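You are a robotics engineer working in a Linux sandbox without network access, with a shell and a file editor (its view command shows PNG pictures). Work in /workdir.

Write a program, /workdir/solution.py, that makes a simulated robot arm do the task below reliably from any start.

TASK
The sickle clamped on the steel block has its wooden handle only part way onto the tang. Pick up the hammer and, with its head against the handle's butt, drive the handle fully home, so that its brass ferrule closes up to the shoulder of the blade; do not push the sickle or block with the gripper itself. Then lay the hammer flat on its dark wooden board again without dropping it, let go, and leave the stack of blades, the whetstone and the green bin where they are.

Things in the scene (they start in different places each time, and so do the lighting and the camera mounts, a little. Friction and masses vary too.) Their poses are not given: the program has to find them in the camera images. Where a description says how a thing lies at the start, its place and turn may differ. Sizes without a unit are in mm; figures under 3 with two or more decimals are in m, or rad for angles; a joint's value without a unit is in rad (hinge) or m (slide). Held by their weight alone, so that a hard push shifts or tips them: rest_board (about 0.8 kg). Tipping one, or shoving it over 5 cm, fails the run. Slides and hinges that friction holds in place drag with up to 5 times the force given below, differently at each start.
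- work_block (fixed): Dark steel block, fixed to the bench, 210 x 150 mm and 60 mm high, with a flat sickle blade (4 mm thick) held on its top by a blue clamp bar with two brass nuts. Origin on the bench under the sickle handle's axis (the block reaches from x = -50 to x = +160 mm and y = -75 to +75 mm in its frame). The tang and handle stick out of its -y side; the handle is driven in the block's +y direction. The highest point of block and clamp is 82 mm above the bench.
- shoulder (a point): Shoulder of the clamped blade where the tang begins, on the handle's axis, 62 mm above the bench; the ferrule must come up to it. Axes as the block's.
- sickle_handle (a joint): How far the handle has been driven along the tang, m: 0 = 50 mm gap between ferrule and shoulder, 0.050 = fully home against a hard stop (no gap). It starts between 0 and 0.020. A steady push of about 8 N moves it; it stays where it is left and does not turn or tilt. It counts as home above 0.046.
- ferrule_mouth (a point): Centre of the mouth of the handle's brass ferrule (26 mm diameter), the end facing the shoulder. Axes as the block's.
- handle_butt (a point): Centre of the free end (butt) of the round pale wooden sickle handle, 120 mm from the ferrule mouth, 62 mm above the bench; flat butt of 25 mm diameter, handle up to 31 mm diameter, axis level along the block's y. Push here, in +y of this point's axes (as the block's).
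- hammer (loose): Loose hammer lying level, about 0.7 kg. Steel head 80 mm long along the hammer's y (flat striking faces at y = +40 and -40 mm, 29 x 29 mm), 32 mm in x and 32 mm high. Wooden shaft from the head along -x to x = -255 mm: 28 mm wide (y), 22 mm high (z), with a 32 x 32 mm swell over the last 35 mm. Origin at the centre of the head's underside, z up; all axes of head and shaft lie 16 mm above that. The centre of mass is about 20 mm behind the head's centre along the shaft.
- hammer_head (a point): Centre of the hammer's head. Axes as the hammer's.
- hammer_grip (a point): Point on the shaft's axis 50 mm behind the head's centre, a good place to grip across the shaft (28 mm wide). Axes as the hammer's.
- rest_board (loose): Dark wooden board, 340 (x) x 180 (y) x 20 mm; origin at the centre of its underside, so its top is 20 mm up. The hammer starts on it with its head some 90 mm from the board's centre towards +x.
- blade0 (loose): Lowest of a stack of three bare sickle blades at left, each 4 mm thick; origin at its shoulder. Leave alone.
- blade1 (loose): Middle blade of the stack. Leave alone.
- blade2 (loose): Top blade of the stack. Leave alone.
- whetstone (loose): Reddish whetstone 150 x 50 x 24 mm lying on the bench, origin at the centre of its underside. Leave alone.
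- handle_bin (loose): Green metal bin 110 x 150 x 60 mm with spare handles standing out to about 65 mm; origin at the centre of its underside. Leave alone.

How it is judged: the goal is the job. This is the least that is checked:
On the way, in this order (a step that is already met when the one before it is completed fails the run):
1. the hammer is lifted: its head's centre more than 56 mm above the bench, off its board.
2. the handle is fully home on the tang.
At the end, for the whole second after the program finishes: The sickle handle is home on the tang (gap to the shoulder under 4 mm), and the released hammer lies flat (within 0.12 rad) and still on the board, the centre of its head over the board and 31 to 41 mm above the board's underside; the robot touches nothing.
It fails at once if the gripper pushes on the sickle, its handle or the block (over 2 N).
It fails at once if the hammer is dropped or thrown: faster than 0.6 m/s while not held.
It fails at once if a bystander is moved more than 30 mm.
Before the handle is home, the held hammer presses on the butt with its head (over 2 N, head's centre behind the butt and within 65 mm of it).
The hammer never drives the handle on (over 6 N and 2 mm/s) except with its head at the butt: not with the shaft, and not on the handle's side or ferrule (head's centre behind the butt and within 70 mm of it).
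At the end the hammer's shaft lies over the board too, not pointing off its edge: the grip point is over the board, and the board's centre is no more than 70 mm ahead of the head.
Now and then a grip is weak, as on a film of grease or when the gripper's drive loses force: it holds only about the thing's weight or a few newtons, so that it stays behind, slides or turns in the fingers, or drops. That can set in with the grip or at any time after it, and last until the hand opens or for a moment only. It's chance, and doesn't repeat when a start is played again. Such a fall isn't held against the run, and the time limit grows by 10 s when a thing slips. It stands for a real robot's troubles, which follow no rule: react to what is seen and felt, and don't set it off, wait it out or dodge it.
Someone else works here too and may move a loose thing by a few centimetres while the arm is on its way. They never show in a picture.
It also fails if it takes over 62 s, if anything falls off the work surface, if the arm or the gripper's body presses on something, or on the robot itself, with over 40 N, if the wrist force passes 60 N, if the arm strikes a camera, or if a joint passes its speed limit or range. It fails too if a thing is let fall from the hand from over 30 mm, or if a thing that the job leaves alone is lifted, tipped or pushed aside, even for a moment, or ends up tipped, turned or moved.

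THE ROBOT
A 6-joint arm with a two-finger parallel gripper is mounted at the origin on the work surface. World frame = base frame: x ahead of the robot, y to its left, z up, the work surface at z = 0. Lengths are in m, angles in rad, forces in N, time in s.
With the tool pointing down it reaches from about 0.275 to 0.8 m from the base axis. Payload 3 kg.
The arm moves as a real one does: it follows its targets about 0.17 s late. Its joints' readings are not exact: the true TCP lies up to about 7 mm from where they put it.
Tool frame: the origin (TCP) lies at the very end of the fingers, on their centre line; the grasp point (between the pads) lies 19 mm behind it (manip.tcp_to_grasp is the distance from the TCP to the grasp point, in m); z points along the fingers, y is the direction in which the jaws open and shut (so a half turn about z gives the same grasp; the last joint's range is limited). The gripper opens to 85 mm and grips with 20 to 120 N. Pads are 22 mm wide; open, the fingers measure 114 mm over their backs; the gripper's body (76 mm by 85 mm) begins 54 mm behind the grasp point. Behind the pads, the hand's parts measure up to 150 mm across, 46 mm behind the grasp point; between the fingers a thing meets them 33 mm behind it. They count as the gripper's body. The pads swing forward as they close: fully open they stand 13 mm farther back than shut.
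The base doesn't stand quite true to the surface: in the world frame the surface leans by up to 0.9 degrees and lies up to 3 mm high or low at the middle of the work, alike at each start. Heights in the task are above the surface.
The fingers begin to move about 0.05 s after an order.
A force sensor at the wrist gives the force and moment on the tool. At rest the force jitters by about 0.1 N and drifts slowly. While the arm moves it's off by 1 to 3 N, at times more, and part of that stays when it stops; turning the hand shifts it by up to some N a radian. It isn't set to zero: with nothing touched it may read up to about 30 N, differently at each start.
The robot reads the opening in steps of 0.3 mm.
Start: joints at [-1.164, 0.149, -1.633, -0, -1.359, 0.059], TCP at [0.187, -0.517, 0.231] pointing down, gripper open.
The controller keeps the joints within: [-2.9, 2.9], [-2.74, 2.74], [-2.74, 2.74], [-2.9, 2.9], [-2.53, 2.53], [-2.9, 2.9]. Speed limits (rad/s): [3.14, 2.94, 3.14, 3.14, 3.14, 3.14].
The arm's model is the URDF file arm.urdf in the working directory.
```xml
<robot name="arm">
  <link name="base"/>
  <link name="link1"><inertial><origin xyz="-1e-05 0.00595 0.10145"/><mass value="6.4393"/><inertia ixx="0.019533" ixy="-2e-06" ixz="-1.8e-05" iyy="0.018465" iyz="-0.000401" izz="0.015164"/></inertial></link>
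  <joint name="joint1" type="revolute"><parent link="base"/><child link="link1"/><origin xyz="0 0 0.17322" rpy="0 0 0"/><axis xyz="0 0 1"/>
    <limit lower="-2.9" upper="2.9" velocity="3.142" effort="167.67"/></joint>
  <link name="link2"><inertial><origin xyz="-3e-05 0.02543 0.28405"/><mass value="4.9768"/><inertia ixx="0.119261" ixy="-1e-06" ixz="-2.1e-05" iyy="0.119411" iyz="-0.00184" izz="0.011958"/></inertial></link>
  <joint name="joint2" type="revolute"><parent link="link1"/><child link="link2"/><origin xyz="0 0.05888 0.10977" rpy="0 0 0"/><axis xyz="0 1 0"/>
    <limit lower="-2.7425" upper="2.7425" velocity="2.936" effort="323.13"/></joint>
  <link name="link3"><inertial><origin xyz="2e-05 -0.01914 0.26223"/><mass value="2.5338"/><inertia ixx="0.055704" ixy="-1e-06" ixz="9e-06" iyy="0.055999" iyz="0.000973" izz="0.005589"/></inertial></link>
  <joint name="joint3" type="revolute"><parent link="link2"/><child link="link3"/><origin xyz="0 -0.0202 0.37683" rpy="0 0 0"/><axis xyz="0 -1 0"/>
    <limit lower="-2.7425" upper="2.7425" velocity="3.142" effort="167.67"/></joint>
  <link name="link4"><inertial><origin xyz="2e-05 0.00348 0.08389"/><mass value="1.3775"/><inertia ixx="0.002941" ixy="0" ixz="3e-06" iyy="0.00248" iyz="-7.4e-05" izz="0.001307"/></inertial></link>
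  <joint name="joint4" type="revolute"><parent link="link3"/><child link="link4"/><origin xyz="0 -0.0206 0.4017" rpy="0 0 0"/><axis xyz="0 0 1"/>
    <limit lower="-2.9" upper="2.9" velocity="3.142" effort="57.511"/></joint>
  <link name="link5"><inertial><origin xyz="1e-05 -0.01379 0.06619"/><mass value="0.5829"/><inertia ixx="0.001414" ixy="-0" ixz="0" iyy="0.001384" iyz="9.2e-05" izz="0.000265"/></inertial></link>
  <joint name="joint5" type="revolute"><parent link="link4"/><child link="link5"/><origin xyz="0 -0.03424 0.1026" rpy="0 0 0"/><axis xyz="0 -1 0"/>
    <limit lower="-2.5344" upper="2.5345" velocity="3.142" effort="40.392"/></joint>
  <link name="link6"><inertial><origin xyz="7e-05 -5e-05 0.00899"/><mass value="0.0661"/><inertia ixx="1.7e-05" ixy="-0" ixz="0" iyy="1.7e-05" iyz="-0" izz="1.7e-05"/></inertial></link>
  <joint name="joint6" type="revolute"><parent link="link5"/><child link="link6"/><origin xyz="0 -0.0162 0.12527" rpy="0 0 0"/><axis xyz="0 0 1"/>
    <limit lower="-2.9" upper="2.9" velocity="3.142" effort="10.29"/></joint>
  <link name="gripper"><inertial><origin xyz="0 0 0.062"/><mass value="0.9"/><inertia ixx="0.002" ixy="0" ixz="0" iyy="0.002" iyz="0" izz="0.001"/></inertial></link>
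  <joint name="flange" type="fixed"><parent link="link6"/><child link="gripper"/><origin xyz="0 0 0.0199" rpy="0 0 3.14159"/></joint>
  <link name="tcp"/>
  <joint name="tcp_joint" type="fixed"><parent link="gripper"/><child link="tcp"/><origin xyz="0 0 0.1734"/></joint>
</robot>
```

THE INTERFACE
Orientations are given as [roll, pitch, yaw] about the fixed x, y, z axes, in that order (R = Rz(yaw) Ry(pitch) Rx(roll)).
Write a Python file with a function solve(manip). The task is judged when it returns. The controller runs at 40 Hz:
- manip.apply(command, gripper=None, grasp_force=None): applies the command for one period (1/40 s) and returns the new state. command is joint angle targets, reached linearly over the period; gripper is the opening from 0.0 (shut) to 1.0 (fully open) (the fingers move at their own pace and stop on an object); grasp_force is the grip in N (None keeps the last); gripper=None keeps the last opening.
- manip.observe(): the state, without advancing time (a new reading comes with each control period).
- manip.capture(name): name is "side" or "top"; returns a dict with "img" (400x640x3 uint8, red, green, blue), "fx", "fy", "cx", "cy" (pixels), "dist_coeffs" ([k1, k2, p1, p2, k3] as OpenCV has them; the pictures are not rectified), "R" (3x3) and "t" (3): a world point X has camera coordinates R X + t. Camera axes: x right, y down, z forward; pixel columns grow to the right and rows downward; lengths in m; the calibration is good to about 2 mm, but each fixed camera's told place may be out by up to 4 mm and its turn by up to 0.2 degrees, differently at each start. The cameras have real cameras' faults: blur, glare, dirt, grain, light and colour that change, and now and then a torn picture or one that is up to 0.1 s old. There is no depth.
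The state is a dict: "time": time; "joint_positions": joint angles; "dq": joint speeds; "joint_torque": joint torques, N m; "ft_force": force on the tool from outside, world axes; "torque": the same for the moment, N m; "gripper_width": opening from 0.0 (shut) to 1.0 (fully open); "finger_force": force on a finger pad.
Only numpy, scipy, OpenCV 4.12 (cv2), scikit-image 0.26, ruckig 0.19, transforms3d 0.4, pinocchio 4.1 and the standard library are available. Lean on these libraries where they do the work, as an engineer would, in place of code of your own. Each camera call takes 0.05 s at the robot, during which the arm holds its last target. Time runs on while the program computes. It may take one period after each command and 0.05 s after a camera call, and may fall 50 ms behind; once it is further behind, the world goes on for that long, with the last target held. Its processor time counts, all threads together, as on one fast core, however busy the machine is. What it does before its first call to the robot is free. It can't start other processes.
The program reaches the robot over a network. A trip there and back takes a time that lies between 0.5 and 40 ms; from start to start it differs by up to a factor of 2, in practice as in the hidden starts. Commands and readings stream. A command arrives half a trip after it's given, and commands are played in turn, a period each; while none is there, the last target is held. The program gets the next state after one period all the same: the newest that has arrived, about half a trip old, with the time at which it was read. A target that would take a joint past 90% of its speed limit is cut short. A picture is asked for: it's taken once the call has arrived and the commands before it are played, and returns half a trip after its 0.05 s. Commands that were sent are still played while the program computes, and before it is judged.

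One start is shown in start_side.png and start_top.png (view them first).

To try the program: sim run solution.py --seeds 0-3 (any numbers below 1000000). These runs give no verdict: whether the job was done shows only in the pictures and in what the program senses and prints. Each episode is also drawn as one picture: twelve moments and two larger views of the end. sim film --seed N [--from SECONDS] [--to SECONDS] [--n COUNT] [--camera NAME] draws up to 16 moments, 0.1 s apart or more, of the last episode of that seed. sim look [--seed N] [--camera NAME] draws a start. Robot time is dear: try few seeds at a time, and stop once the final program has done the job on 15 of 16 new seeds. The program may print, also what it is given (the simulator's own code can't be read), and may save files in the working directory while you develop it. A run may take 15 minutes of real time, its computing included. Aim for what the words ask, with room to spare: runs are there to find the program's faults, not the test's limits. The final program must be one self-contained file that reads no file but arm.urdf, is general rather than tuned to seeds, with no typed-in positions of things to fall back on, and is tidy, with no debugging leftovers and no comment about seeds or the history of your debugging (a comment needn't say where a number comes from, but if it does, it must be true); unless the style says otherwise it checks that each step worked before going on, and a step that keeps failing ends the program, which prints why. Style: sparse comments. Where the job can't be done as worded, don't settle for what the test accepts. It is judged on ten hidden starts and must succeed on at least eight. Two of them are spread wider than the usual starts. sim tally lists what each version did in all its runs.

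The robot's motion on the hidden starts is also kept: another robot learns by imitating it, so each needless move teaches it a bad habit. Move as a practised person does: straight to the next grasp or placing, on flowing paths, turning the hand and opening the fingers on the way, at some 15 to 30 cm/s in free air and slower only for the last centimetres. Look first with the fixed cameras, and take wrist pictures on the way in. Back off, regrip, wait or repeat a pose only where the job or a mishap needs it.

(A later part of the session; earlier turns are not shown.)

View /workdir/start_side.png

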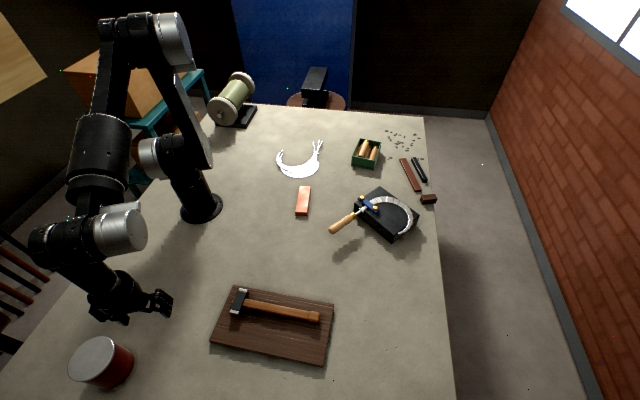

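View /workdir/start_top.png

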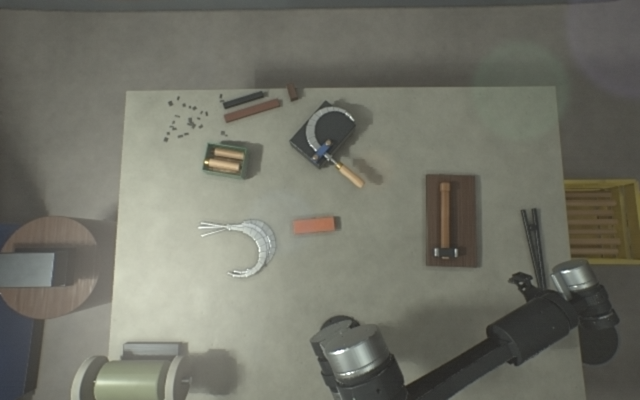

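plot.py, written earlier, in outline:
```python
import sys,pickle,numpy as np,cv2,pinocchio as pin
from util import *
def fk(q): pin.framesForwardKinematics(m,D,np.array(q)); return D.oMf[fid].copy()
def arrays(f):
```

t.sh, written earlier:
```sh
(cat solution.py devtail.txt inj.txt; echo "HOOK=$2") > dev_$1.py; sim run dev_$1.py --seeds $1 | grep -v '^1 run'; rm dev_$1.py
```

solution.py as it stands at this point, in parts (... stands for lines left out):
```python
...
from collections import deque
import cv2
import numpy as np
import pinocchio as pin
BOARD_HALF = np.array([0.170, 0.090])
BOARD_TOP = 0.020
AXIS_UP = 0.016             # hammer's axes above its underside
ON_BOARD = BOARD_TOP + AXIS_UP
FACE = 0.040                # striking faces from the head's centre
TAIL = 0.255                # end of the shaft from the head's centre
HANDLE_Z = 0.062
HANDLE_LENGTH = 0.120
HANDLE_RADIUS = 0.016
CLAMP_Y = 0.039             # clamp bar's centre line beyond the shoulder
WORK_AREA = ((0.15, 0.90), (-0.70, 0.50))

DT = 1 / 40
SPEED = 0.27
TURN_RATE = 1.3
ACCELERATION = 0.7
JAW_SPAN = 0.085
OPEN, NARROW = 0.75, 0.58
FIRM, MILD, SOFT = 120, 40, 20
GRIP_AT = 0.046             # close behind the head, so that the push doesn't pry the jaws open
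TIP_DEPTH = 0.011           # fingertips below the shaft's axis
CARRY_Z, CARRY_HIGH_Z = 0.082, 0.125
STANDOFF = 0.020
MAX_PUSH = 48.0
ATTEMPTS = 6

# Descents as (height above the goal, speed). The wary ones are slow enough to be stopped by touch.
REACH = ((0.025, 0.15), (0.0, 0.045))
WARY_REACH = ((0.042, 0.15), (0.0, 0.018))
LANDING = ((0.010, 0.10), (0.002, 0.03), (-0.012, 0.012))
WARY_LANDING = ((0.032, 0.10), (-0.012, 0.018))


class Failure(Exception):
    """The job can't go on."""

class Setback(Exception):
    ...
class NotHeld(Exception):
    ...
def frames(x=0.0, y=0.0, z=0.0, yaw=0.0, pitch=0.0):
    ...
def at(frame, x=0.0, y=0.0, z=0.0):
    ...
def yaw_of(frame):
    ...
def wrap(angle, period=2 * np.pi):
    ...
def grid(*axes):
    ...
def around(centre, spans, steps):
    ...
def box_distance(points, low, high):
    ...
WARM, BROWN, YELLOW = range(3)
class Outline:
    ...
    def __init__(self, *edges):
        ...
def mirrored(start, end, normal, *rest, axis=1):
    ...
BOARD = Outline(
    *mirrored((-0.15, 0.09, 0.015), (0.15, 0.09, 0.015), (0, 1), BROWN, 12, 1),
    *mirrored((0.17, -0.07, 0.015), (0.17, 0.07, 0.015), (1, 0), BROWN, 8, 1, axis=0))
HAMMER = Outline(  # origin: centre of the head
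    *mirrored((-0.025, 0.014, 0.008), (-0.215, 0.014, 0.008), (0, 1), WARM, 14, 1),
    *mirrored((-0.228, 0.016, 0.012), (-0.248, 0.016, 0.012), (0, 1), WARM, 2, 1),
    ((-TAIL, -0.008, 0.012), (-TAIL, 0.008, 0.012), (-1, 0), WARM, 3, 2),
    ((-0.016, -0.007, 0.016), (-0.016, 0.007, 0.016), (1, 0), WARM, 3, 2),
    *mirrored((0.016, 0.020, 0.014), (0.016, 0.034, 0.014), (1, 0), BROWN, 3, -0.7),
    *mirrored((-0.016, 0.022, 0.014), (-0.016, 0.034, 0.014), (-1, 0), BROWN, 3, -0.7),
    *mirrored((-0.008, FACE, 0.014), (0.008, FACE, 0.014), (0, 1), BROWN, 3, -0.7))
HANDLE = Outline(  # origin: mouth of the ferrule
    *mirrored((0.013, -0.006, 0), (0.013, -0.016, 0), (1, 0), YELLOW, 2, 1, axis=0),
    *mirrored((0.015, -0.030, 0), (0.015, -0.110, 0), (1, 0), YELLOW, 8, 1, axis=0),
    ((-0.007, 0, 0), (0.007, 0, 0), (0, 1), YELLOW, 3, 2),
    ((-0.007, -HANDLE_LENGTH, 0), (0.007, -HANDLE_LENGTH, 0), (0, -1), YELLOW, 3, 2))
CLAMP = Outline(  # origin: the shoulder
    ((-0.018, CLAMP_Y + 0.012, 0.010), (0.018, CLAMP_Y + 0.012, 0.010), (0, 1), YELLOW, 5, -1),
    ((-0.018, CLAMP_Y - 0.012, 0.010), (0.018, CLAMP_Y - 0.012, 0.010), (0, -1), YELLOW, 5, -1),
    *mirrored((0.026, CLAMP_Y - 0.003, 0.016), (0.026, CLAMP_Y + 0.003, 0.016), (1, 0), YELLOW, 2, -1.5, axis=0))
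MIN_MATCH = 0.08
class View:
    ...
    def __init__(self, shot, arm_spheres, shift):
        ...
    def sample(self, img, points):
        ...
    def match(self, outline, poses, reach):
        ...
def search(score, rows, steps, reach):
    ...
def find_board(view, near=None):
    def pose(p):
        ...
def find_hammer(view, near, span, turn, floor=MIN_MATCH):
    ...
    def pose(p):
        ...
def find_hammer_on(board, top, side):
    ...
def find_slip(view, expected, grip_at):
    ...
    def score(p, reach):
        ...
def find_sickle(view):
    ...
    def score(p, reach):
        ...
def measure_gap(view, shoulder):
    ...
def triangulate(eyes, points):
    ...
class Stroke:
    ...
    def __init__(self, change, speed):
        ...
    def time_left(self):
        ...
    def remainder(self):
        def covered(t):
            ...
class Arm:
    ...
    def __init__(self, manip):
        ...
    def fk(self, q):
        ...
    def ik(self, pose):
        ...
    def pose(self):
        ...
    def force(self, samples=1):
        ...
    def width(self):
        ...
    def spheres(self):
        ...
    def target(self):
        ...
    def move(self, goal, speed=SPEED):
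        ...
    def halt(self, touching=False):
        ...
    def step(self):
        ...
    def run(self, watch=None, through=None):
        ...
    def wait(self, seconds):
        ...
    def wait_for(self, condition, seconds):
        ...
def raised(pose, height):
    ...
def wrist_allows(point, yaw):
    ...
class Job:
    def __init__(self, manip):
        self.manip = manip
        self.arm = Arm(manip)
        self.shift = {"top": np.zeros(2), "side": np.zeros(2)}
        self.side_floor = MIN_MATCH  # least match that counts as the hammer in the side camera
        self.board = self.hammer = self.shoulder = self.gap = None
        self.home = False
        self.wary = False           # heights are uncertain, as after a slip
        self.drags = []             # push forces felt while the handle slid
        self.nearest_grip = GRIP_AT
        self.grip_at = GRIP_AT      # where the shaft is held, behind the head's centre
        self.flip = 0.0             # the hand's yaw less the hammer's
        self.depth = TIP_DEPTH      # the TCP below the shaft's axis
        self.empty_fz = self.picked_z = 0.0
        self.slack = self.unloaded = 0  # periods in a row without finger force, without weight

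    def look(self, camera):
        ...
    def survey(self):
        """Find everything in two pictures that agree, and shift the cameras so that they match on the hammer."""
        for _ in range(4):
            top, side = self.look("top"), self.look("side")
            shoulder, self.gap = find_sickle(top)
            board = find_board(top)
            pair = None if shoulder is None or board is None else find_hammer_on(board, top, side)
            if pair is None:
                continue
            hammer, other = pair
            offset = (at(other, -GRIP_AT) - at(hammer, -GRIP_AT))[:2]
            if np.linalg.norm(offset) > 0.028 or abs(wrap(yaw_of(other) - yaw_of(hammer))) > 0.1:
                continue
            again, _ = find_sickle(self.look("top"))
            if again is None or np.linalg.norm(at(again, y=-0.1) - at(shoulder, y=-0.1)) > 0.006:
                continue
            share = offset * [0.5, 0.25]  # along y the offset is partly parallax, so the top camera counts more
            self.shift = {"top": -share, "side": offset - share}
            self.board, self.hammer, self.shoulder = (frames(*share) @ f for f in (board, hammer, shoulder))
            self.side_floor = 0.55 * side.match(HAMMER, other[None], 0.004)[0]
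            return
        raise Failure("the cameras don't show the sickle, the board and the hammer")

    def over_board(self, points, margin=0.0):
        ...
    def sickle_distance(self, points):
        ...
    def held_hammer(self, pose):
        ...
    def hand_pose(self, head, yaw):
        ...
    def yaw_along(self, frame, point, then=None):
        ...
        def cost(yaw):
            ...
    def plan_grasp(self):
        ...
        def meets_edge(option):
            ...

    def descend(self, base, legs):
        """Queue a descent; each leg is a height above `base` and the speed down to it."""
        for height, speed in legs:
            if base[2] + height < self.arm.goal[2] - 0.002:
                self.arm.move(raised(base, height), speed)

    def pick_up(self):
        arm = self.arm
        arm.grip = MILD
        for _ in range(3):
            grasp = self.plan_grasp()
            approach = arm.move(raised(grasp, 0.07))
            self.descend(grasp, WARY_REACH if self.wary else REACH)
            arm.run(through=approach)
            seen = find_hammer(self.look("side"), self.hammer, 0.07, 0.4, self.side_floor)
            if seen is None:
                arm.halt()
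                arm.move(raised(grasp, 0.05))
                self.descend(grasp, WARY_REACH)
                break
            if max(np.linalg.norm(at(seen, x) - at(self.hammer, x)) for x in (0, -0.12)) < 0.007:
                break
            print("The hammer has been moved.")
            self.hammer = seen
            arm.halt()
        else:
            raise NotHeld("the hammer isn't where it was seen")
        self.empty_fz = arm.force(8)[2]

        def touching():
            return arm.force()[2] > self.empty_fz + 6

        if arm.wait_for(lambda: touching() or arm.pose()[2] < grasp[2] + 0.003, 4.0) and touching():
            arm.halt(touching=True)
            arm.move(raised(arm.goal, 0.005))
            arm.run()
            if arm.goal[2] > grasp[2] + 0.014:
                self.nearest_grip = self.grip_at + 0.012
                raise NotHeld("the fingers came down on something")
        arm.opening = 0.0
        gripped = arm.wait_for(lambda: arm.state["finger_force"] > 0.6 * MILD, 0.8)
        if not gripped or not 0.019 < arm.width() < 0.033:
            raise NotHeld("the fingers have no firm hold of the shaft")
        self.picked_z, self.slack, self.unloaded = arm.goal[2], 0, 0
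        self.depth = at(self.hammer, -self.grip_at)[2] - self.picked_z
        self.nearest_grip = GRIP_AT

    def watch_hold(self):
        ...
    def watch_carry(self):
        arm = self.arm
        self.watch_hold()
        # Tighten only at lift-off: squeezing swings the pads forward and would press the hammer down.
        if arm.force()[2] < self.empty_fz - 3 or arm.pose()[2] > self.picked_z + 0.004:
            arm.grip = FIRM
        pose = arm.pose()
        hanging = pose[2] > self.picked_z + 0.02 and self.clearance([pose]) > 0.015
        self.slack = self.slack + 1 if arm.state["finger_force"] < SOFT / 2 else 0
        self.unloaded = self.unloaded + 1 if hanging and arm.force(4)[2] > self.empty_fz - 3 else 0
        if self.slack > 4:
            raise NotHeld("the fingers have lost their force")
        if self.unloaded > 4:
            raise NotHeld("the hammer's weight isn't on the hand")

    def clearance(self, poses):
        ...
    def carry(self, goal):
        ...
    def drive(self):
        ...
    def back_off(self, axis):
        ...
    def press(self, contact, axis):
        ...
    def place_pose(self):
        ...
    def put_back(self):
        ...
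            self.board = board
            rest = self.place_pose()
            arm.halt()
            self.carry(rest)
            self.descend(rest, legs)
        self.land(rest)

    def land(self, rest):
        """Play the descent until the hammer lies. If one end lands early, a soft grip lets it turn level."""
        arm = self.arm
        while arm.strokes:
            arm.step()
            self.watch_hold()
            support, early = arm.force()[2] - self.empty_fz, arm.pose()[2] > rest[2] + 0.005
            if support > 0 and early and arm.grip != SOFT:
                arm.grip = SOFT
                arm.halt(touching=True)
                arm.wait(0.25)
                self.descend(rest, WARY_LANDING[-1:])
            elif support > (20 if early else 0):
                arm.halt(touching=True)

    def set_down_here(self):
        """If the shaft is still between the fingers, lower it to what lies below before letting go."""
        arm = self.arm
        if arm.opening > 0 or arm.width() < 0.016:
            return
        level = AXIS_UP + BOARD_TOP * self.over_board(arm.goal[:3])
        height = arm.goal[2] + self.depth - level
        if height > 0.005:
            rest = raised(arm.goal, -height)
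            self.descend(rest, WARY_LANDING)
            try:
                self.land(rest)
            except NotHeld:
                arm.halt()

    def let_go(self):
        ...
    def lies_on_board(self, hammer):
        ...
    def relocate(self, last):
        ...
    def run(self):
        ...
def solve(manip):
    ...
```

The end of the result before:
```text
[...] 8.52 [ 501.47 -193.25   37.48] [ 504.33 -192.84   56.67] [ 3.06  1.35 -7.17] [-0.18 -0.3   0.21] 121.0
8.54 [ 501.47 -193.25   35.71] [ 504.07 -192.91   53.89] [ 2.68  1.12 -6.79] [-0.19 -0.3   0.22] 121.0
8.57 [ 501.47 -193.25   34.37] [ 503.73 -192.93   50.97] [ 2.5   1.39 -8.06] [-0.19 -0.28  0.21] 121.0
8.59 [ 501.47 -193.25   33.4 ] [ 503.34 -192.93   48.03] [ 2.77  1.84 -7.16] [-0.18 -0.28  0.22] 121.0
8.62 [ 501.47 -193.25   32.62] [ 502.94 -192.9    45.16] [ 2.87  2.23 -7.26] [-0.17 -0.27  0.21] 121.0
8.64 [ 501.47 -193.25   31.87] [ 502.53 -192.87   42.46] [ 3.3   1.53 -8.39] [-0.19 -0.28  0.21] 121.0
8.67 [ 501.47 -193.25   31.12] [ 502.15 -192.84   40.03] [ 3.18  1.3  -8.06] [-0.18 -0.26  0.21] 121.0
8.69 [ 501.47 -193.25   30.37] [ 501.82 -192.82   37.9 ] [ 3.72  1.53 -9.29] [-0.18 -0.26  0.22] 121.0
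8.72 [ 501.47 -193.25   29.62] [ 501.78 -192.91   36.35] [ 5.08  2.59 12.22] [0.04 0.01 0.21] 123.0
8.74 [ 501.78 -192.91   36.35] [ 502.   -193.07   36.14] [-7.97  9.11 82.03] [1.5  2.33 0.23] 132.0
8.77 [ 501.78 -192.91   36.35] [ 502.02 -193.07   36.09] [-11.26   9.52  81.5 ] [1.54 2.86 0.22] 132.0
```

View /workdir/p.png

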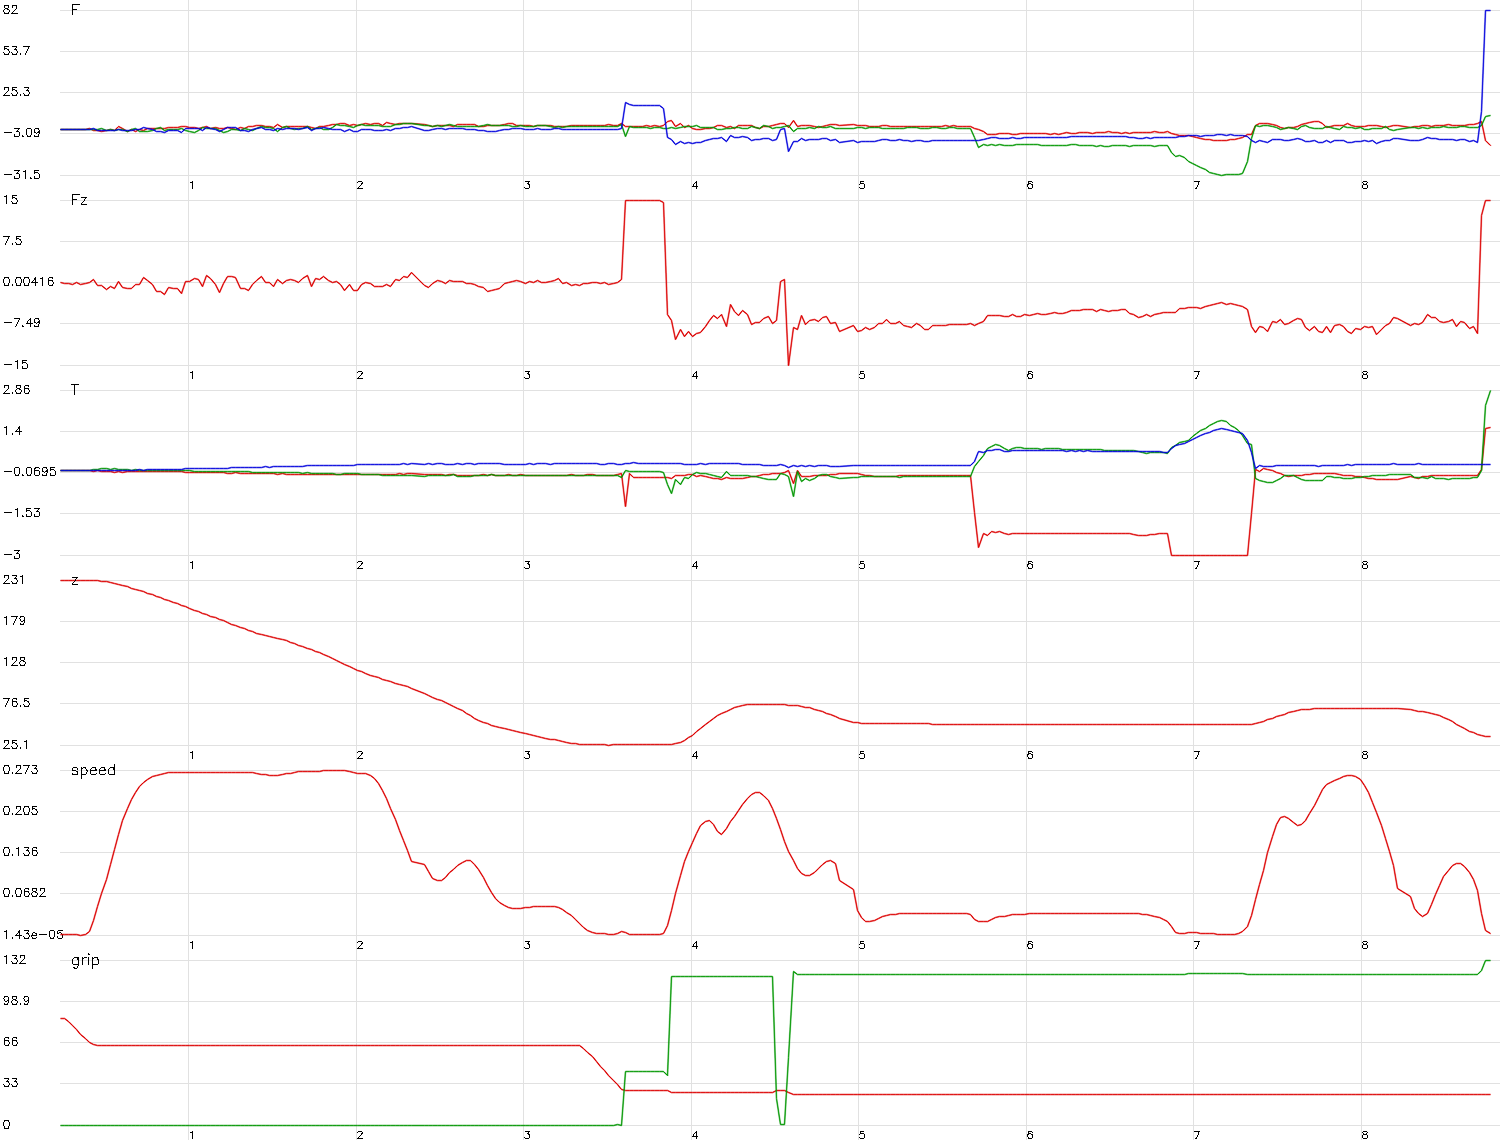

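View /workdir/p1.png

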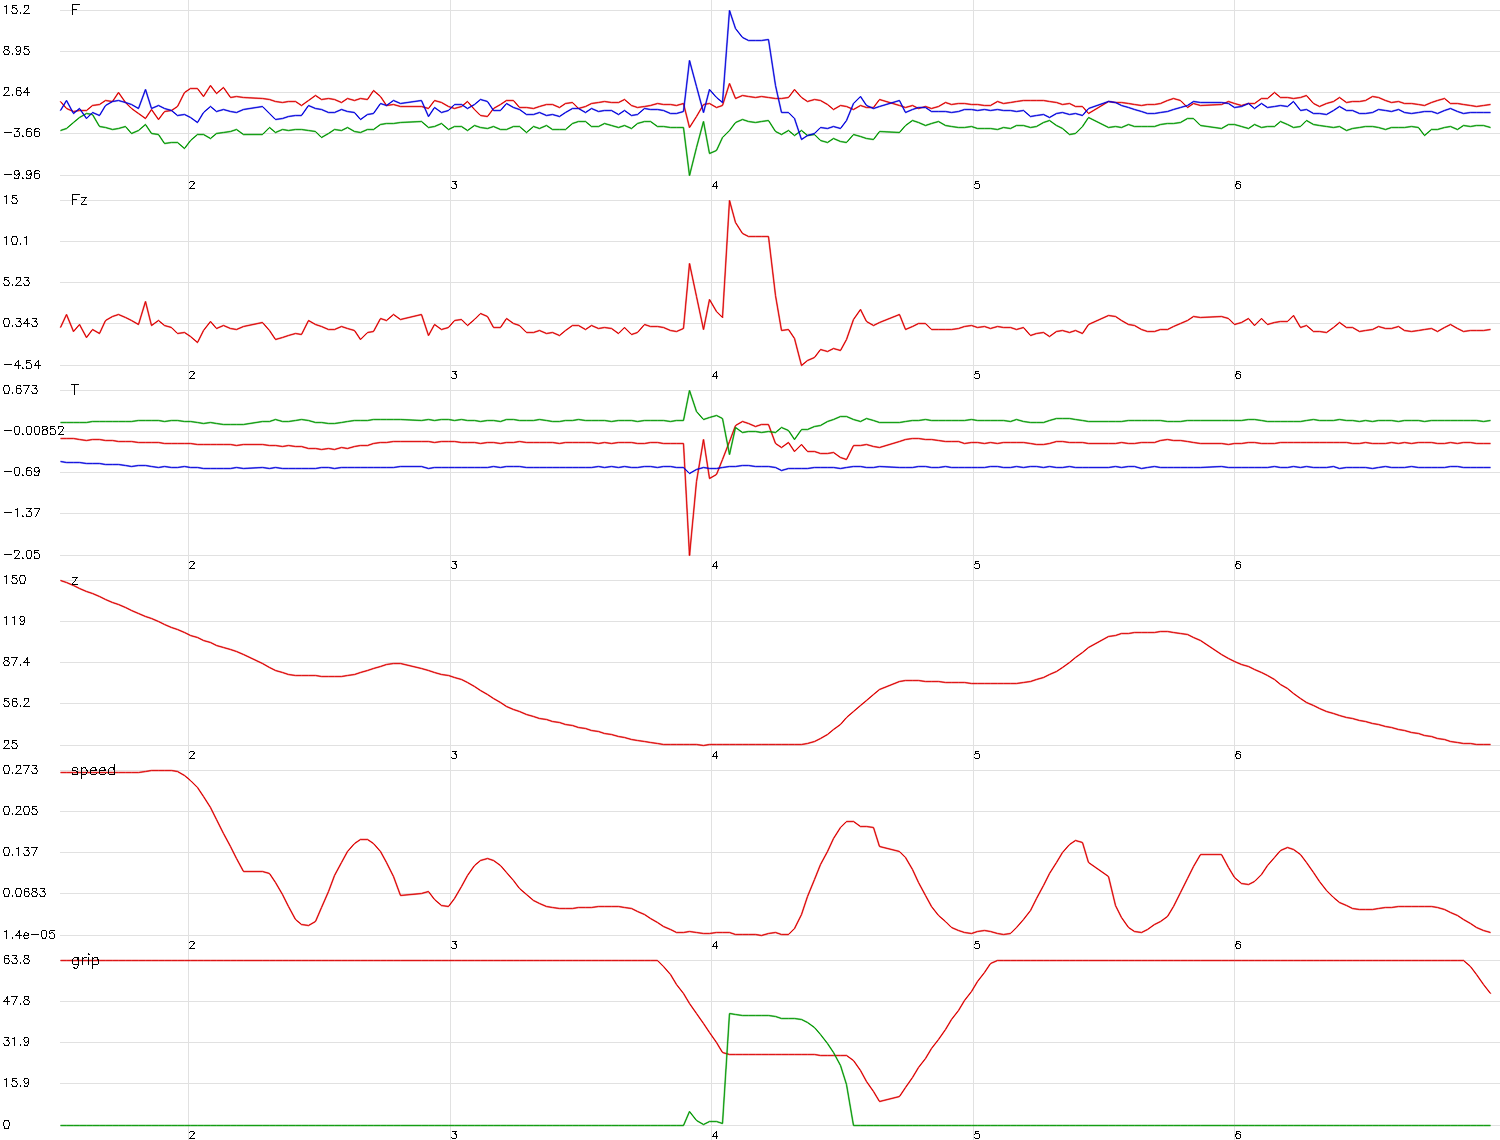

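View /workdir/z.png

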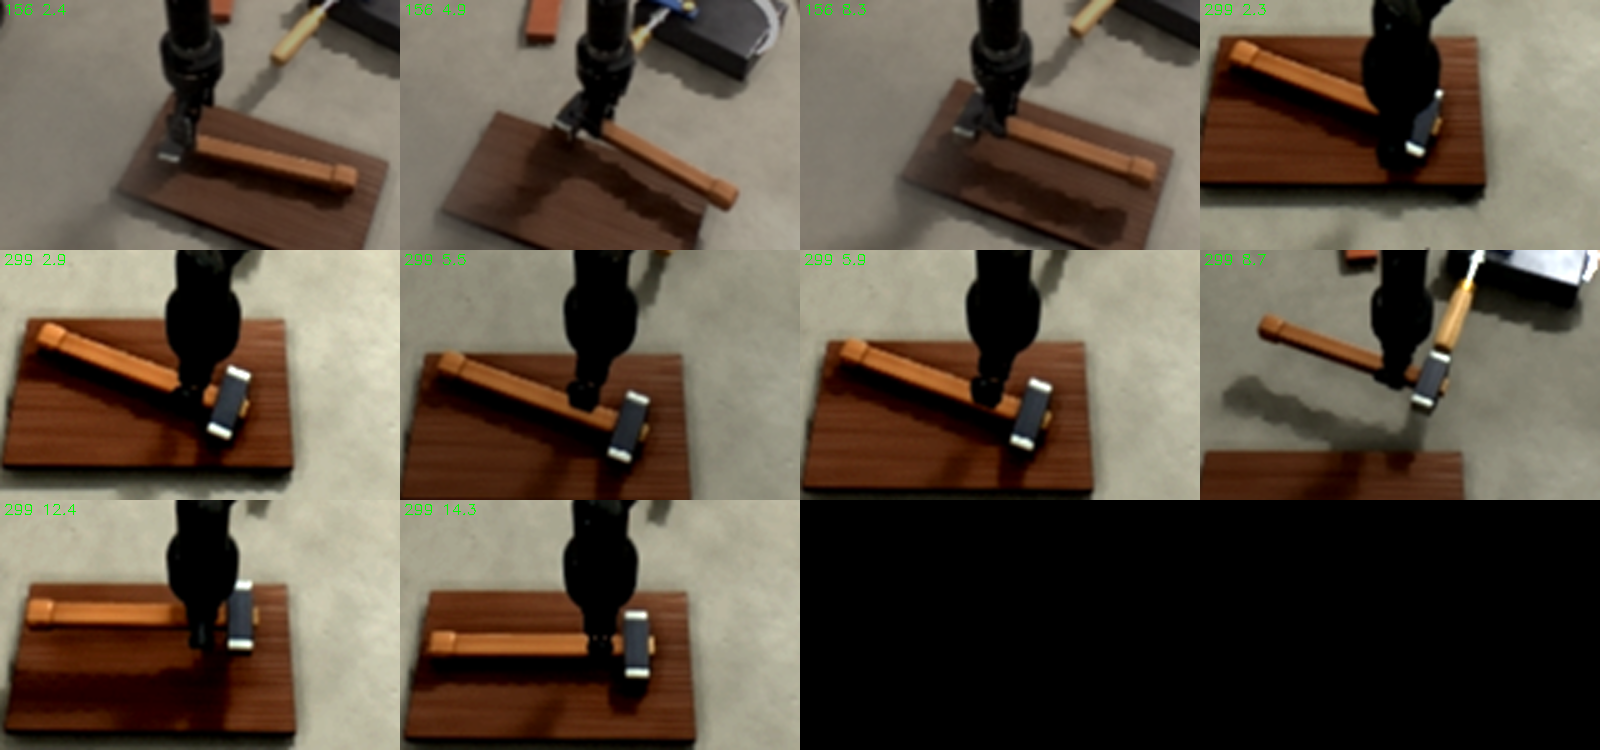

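```bash
cd /workdir; python - <<'E'
from plot import *
import glob
o=[]
for f in sorted(glob.glob('logs/18[3-9]*')):
    A,sh=arrays(f); w=A['gripper_width']*85; i0=np.argmax((w<62)&(A['time']>1)); F=A['ft_force']-A['ft_force'][i0-3]
    for i in range(i0,i0+14):
        if A['finger_force'][i]>.5 or w[i]<28: break
    o.append(round((w[i]-28)/2*np.sign(F[i][1]),1))
print(o)
s=open('solution.py').read()
def rep(a,b):
    global s
    assert s.count(a)==1,a
    s=s.replace(a,b)
rep("LANDING = ((0.010, 0.10), (0.002, 0.03), (-0.012, 0.012))","LANDING = ((0.025, 0.10), (0.003, 0.028), (-0.012, 0.014))  # allows for the hammer having sunk in the jaws")
rep("OPEN, NARROW = 0.75, 0.58","OPEN, NARROW = 0.85, 0.58")
rep("REACH = ((0.025, 0.15), (0.0, 0.045))","REACH = ((0.028, 0.15), (0.0, 0.04))")
rep("MAX_PUSH = 48.0","MAX_PUSH = 47.0")
open('solution.py','w').write(s)
E
cat >> inj.txt <<'E'
def blip(phase,t,n,op):
    st={'s':0}
    def hook(g,f):
        if PH.get('phase')==phase and st['s']<n and _now()-PH['t0']>t:
            st['s']+=1; return op,f
        return g,f
    return hook
E
(sh t.sh 16 "blip('drive',.8,3,.33)" > o1 & sh t.sh 17 "blip('drive',.9,4,.3278)" >o2 & sh t.sh 18 "blip('put_back',.8,4,.3282)" > o3 & sh t.sh 19 "persist('press',1.0,.327)" > o4; wait); cat o1 o2 o3 o4 | grep -v -e drawn -e printed -e find_sickle -e find_hammer_on | sed 's/(forces.*limit)//'
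```

```text
[np.float64(-0.1), np.float64(-7.6), np.float64(-3.8), np.float64(-3.8), np.float64(-3.8), np.float64(-5.7), np.float64(-5.7), np.float64(2.0), np.float64(-2.0), np.float64(-0.1), np.float64(-2.0), np.float64(-3.8), np.float64(-5.7), np.float64(-3.8), np.float64(-9.6), np.float64(0.4), np.float64(-2.0), np.float64(0.4), np.float64(-3.8), np.float64(-9.6), np.float64(-7.6)]
seed 16: ran (14.86 s)
  peaks : {'wrist_N': 48.19, 'joint_speed': 0.34}
      0.0 grasp [ 0.4884 -0.1844  0.025  -0.0816] 0.046 0.85
    Picking up again: the hammer has slipped out of the fingers.
      4.3 measure_gap 0.03800000000000004
      5.0 grasp [ 0.4868 -0.1841  0.025  -0.0846] 0.046 0.85
      8.2 find_slip [0. 0.]
      12.7 measure_gap 0.0005000000000000056
    The handle is home and the hammer is back on its board.
    logs/18957_307.pkl
      drag 12.8
seed 17: ran (11.92 s, 0.05 s of it while the program computed)
  peaks : {'wrist_N': 34.02, 'joint_speed': 0.35}
      0.0 grasp [ 0.4662 -0.307   0.025  -0.0312] 0.046 0.85
      4.9 find_slip [0. 0.]
      9.7 measure_gap -0.0004999999999999952
    The handle is home and the hammer is back on its board.
    logs/18941_236.pkl
      drag 12.6
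seed 18: ran (12.44 s, 0.05 s of it while the program computed)
  peaks : {'wrist_N': 36.61, 'joint_speed': 0.35}
      0.0 grasp [ 0.4586 -0.2794  0.025   0.1138] 0.046 0.85
      5.2 find_slip [0. 0.]
      10.2 measure_gap -0.0009999999999999957
    The handle is home and the hammer is back on its board.
    logs/18943_556.pkl
      drag 12.1
seed 19: ran (27.17 s, 0.05 s of it while the program computed)
  peaks : {'wrist_N': 45.19, 'joint_speed': 0.21}
      0.0 grasp [ 0.4824 -0.3972  0.025  -0.1007] 0.046 0.85
    Picking up again: the hammer has slipped out of the fingers.
      3.9 measure_gap 0.043000000000000045
      4.6 grasp [ 0.4818 -0.3843  0.025  -0.0877] 0.046 0.85
      8.6 find_slip [0. 0.]
      INJECT weak 9.6
    Picking up again: the fingers have lost their force.
      14.0 measure_gap -0.0014999999999999961
      16.4 grasp [ 0.3702 -0.031   0.0079 -0.1319] 0.046 0.85
      24.9 measure_gap -0.0004999999999999952
    The handle is home and the hammer is back on its board.
    logs/18972_793.pkl
      drag 11.8
```

```bash
cd /workdir; python - <<'E'
from plot import *
np.set_printoptions(precision=1,suppress=True,linewidth=200)
for f,a,b in (('logs/18957_307.pkl',3.55,4.3),('logs/18972_793.pkl',3.15,3.9),('logs/18941_236.pkl',3.1,3.8)):
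    A,sh=arrays(f); rows=pickle.load(open(f,'rb'))[0]; print(f)
    for i in np.flatnonzero((A['time']>a)&(A['time']<b)): print(A['time'][i].round(2),(A['p'][i][2]*1e3).round(1),(A['ft_force'][i]-A['ft_force'][0])[2].round(1),(A['gripper_width'][i]*85).round(1),A['finger_force'][i].round(),rows[i]['gf'],end=' | ')
    print()
E
python plot.py logs/18957_307.pkl; mv p.png p1.png; python plot.py logs/18972_793.pkl
```

View /workdir/p1.png

View /workdir/p.png

```text
logs/18957_307.pkl
3.56 25.0 0.2 48.1 0.0 40 | 3.58 25.0 -0.0 44.5 0.0 40 | 3.61 25.0 -0.1 40.7 0.0 40 | 3.63 25.0 0.1 36.9 0.0 40 | 3.66 25.0 -0.1 33.0 0.0 40 | 3.68 25.1 1.1 29.2 0.0 40 | 3.71 25.2 6.2 27.2 41.0 40 | 3.73 25.2 15.6 27.2 43.0 40 | 3.76 25.2 16.6 27.2 43.0 40 | 3.78 25.2 16.9 27.2 43.0 40 | 3.81 25.2 16.9 27.2 43.0 40 | 3.83 25.2 17.0 27.2 43.0 40 | 3.86 25.1 5.1 27.2 41.0 40 | 3.88 25.0 -1.8 27.2 41.0 40 | 3.91 25.0 -1.1 27.2 41.0 40 | 3.93 25.0 -1.1 27.2 41.0 40 | 3.96 25.1 -3.4 27.2 40.0 40 | 3.98 25.8 -3.8 26.9 44.0 120 | 4.01 27.1 -4.3 26.9 44.0 120 | 4.03 29.1 -4.3 26.9 44.0 120 | 4.06 31.7 -4.7 26.9 44.0 120 | 4.08 34.9 -4.3 26.6 44.0 120 | 4.11 38.8 -3.8 26.6 44.0 120 | 4.13 43.0 -3.2 26.3 44.0 120 | 4.16 47.5 -3.3 24.7 42.0 120 | 4.18 52.1 0.7 20.8 0.0 120 | 4.21 56.5 0.3 16.7 0.0 120 | 4.23 60.4 2.8 12.8 0.0 120 | 4.26 63.7 2.0 8.7 0.0 120 | 
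logs/18972_793.pkl
3.16 25.0 0.1 48.1 0.0 40 | 3.18 25.1 8.6 44.5 6.0 40 | 3.21 25.1 4.4 40.7 2.0 40 | 3.23 25.0 0.1 36.9 0.0 40 | 3.26 25.1 3.5 33.0 1.0 40 | 3.28 25.0 1.0 29.2 1.0 40 | 3.31 25.2 -0.9 26.9 41.0 40 | 3.33 25.2 8.9 26.9 42.0 40 | 3.36 25.2 10.4 26.9 43.0 40 | 3.38 25.2 10.7 26.9 43.0 40 | 3.41 25.2 10.8 26.9 43.0 40 | 3.43 25.2 10.7 26.9 43.0 40 | 3.46 25.1 4.6 26.9 42.0 40 | 3.48 25.0 -0.6 26.9 42.0 40 | 3.51 25.0 0.5 26.9 42.0 40 | 3.53 25.0 0.5 26.9 42.0 40 | 3.56 25.0 -2.5 26.9 41.0 40 | 3.58 25.4 -4.2 26.9 41.0 40 | 3.61 26.4 -3.8 26.9 47.0 120 | 3.63 28.2 -4.2 26.9 46.0 120 | 3.66 30.7 -4.2 26.6 46.0 120 | 3.68 33.8 -3.4 26.6 46.0 120 | 3.71 37.4 -4.1 26.3 46.0 120 | 3.73 41.6 -3.3 26.0 46.0 120 | 3.76 46.1 -2.2 25.0 45.0 120 | 3.78 50.8 0.4 21.2 0.0 120 | 3.81 55.2 -0.6 17.0 0.0 120 | 3.83 59.6 -2.0 13.1 0.0 120 | 3.86 63.9 -0.6 9.0 0.0 120 | 
logs/18941_236.pkl
3.11 25.8 -0.5 69.9 0.0 40 | 3.13 25.4 -0.5 66.7 0.0 40 | 3.16 25.2 -0.4 63.1 0.0 40 | 3.18 25.1 -0.3 59.3 0.0 40 | 3.21 25.0 -0.2 55.8 0.0 40 | 3.23 25.0 -0.1 51.9 0.0 40 | 3.26 25.0 -0.2 48.1 0.0 40 | 3.28 25.1 6.2 44.5 4.0 40 | 3.31 25.0 2.0 40.7 2.0 40 | 3.33 25.0 0.9 36.9 1.0 40 | 3.36 25.1 3.1 33.0 1.0 40 | 3.38 25.0 0.3 29.2 0.0 40 | 3.41 25.2 5.2 27.2 39.0 40 | 3.43 25.2 12.3 27.2 40.0 40 | 3.46 25.2 14.0 27.2 40.0 40 | 3.48 25.2 14.0 27.2 40.0 40 | 3.51 25.2 14.3 27.2 40.0 40 | 3.53 25.2 14.3 27.2 40.0 40 | 3.56 25.2 14.2 27.2 40.0 40 | 3.58 25.2 14.2 27.2 40.0 40 | 3.61 25.2 14.1 27.2 40.0 40 | 3.63 25.2 13.8 27.2 40.0 40 | 3.66 25.2 -1.9 27.2 39.0 40 | 3.68 25.6 -8.5 27.2 40.0 40 | 3.71 26.6 -7.8 25.3 121.0 120 | 3.73 28.3 -8.2 25.3 121.0 120 | 3.76 30.6 -8.4 25.3 121.0 120 | 3.78 33.6 -8.2 25.3 121.0 120 |
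```

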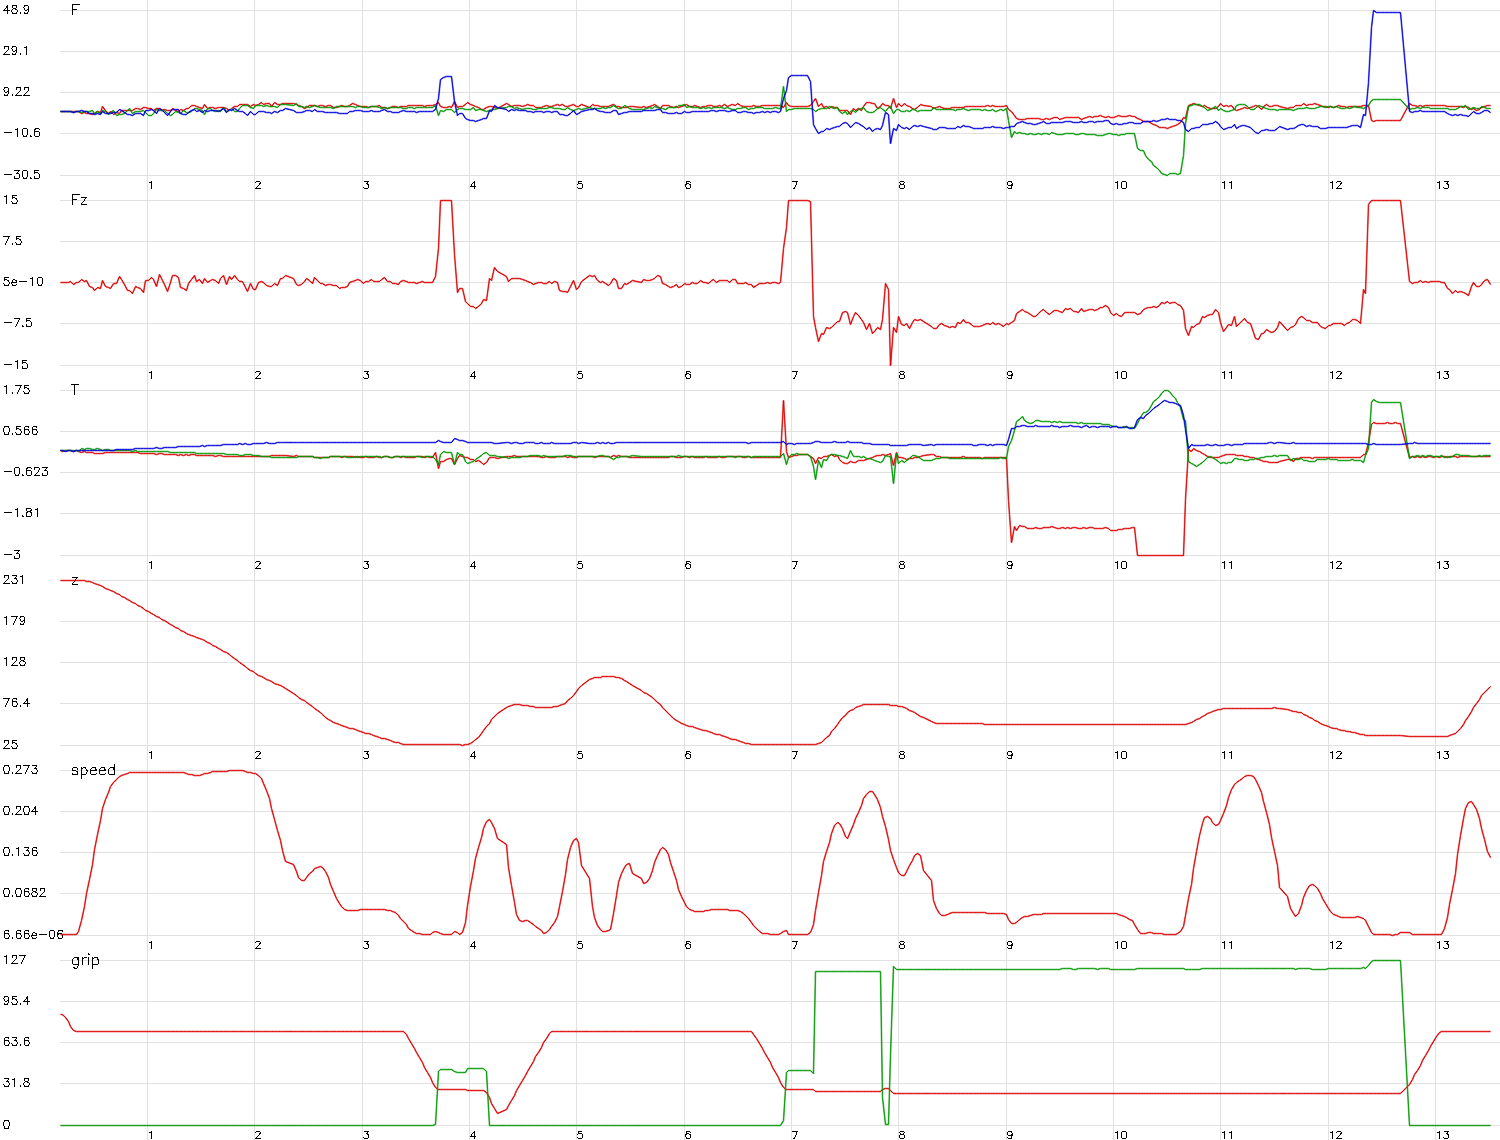

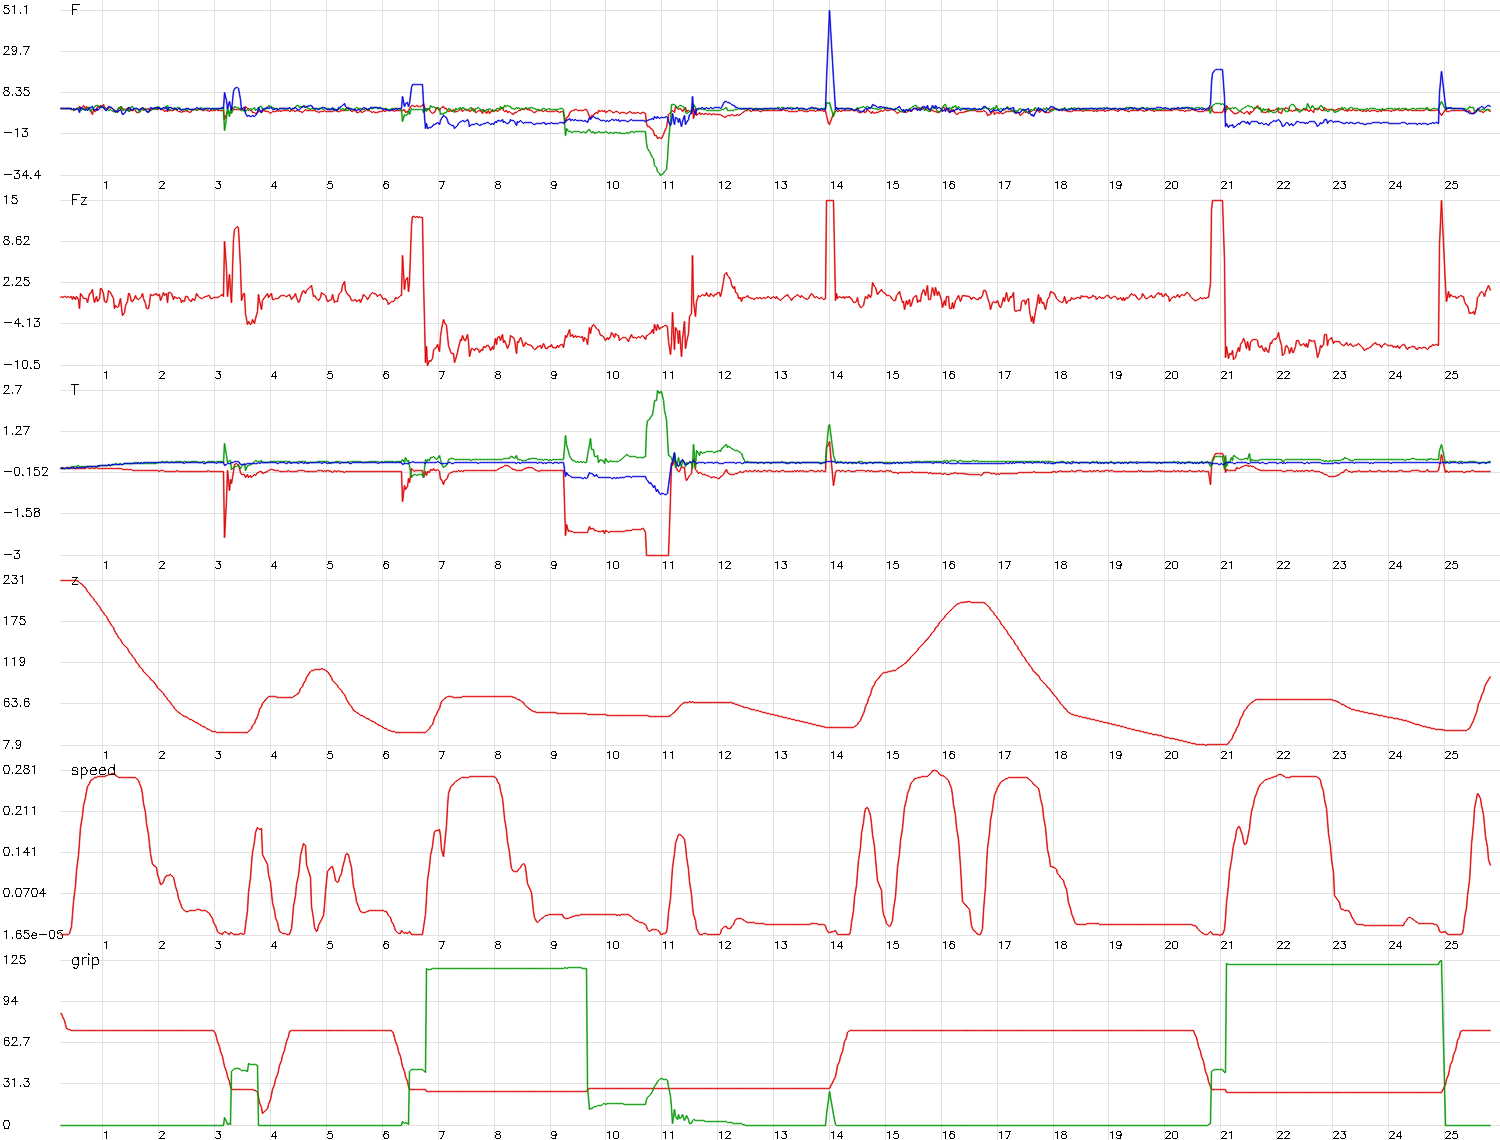

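```bash
cd /workdir; python - <<'E'
s=open('solution.py').read()
def rep(a,b):
    global s
    assert s.count(a)==1,a
    s=s.replace(a,b)
def between(a,b,new):
    global s
    i=s.index(a); j=s.index(b,i); s=s[:i]+new+s[j:]
rep("FIRM, MILD, SOFT = 120, 40, 20","FIRM, MILD = 120, 40")
rep("< SOFT / 2","< MILD / 4")
rep("(0.003, 0.028)","(0.003, 0.026)")
rep("            share = offset * [0.5, 0.25]  # along y the offset is partly parallax, so the top camera counts more\n            self.shift = {\"top\": -share, \"side\": offset - share}\n            self.board, self.hammer, self.shoulder = (frames(*share) @ f",
    "            self.shift = {\"top\": -offset / 2, \"side\": offset / 2}\n            self.board, self.hammer, self.shoulder = (frames(*offset / 2) @ f")
between('''        """Queue a descent;''',"    def pick_up(",'''        """Queue a descent onto `base`: slower near the robot, where the arm is stiffer."""
        for height, speed in legs:
            if base[2] + height < self.arm.goal[2] - 0.002:
                self.arm.move(raised(base, height), speed * np.hypot(*base[:2]) / 0.55)

''')
between("    def land(","    def set_down_here(",'''    def land(self, rest):
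        """Play the descent until the hammer lies. If it touches early, an eased grip lets it turn level."""
        arm = self.arm
        eased = False
        while arm.strokes:
            arm.step()
            self.watch_hold()
            support, early = arm.force()[2] - self.empty_fz, arm.pose()[2] > rest[2] + 0.005
            if support > 0 and early and not eased:
                eased, arm.opening = True, (self.shaft_width + 0.0003) / JAW_SPAN
                arm.halt(touching=True)
                arm.wait(0.25)
                self.descend(rest, WARY_LANDING[-1:])
            elif support > (15 if early else 0):
                arm.halt(touching=True)

''')
rep("self.picked_z, self.slack, self.unloaded = arm.goal[2], 0, 0","self.picked_z, self.shaft_width = arm.goal[2], arm.width()\n        self.slack = self.unloaded = 0")
rep("self.empty_fz = self.picked_z = 0.0","self.empty_fz = self.picked_z = self.shaft_width = 0.0")
open('solution.py','w').write(s)
E
cat >> inj.txt <<'E'
def nodder(phase,t,n,op):
    st={'s':0}
    def hook(g,f):
        if PH.get('phase')==phase and st['s']<n and _now()-PH['t0']>t:
            st['s']+=1; PH['job'].slack=0; return op,f
        return g,f
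    return hook
E
(sh t.sh 16 "blip('drive',.8,3,.33)" > o1 & sh t.sh 20 "nodder('drive',.8,14,.326)" >o2 & sh t.sh 21 "nodder('put_back',.8,14,.326)" > o3 & sh t.sh 22 "blip('put_back',.8,3,.33)" > o4; wait); cat o1 o2 o3 o4 | grep -v -e drawn -e printed -e find_sickle -e find_hammer_on | sed 's/(forces.*limit)//'
```

```text
seed 16: ran (12.05 s, 0.05 s of it while the program computed)
  peaks : {'wrist_N': 33.92, 'joint_speed': 0.35}
      0.0 grasp [ 0.4884 -0.1854  0.025  -0.0816] 0.046 0.85
      5.1 find_slip [0. 0.]
      9.9 measure_gap 0.0005000000000000056
    The handle is home and the hammer is back on its board.
    logs/19082_169.pkl
      drag 13.0
seed 20: ran (20.2 s, 0.05 s of it while the program computed)
  peaks : {'wrist_N': 36.93, 'joint_speed': 0.21}
      0.0 grasp [ 0.4321 -0.2924  0.025   0.0437] 0.046 0.85
      4.9 find_slip [-0.005   0.1888]
    Taking a new grip: the grip on the hammer has given way.
      8.8 measure_gap 0.043000000000000045
      9.7 grasp [ 0.4438 -0.3065  0.025   0.093 ] 0.046 0.85
      13.0 find_slip [0. 0.]
      18.0 measure_gap 0.002000000000000007
    The handle is home and the hammer is back on its board.
    logs/19106_576.pkl
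      drag 12.9
seed 21: ran (14.57 s, 0.05 s of it while the program computed)
  peaks : {'wrist_N': 34.88, 'joint_speed': 0.25}
      0.0 grasp [ 0.3791 -0.2603  0.025   0.3766] 0.046 0.85
      5.5 find_slip [0. 0.]
      12.4 measure_gap 0.001000000000000006
    The handle is home and the hammer is back on its board.
    logs/19093_877.pkl
      drag 13.3
seed 22: ran (12.49 s, 0.05 s of it while the program computed)
  peaks : {'wrist_N': 37.35, 'joint_speed': 0.18}
      0.0 grasp [ 0.474  -0.2544  0.025  -0.2003] 0.046 0.85
      5.2 find_slip [0. 0.]
      10.3 measure_gap 5.204170427930421e-18
    The handle is home and the hammer is back on its board.
    logs/19091_994.pkl
      drag 12.8
```

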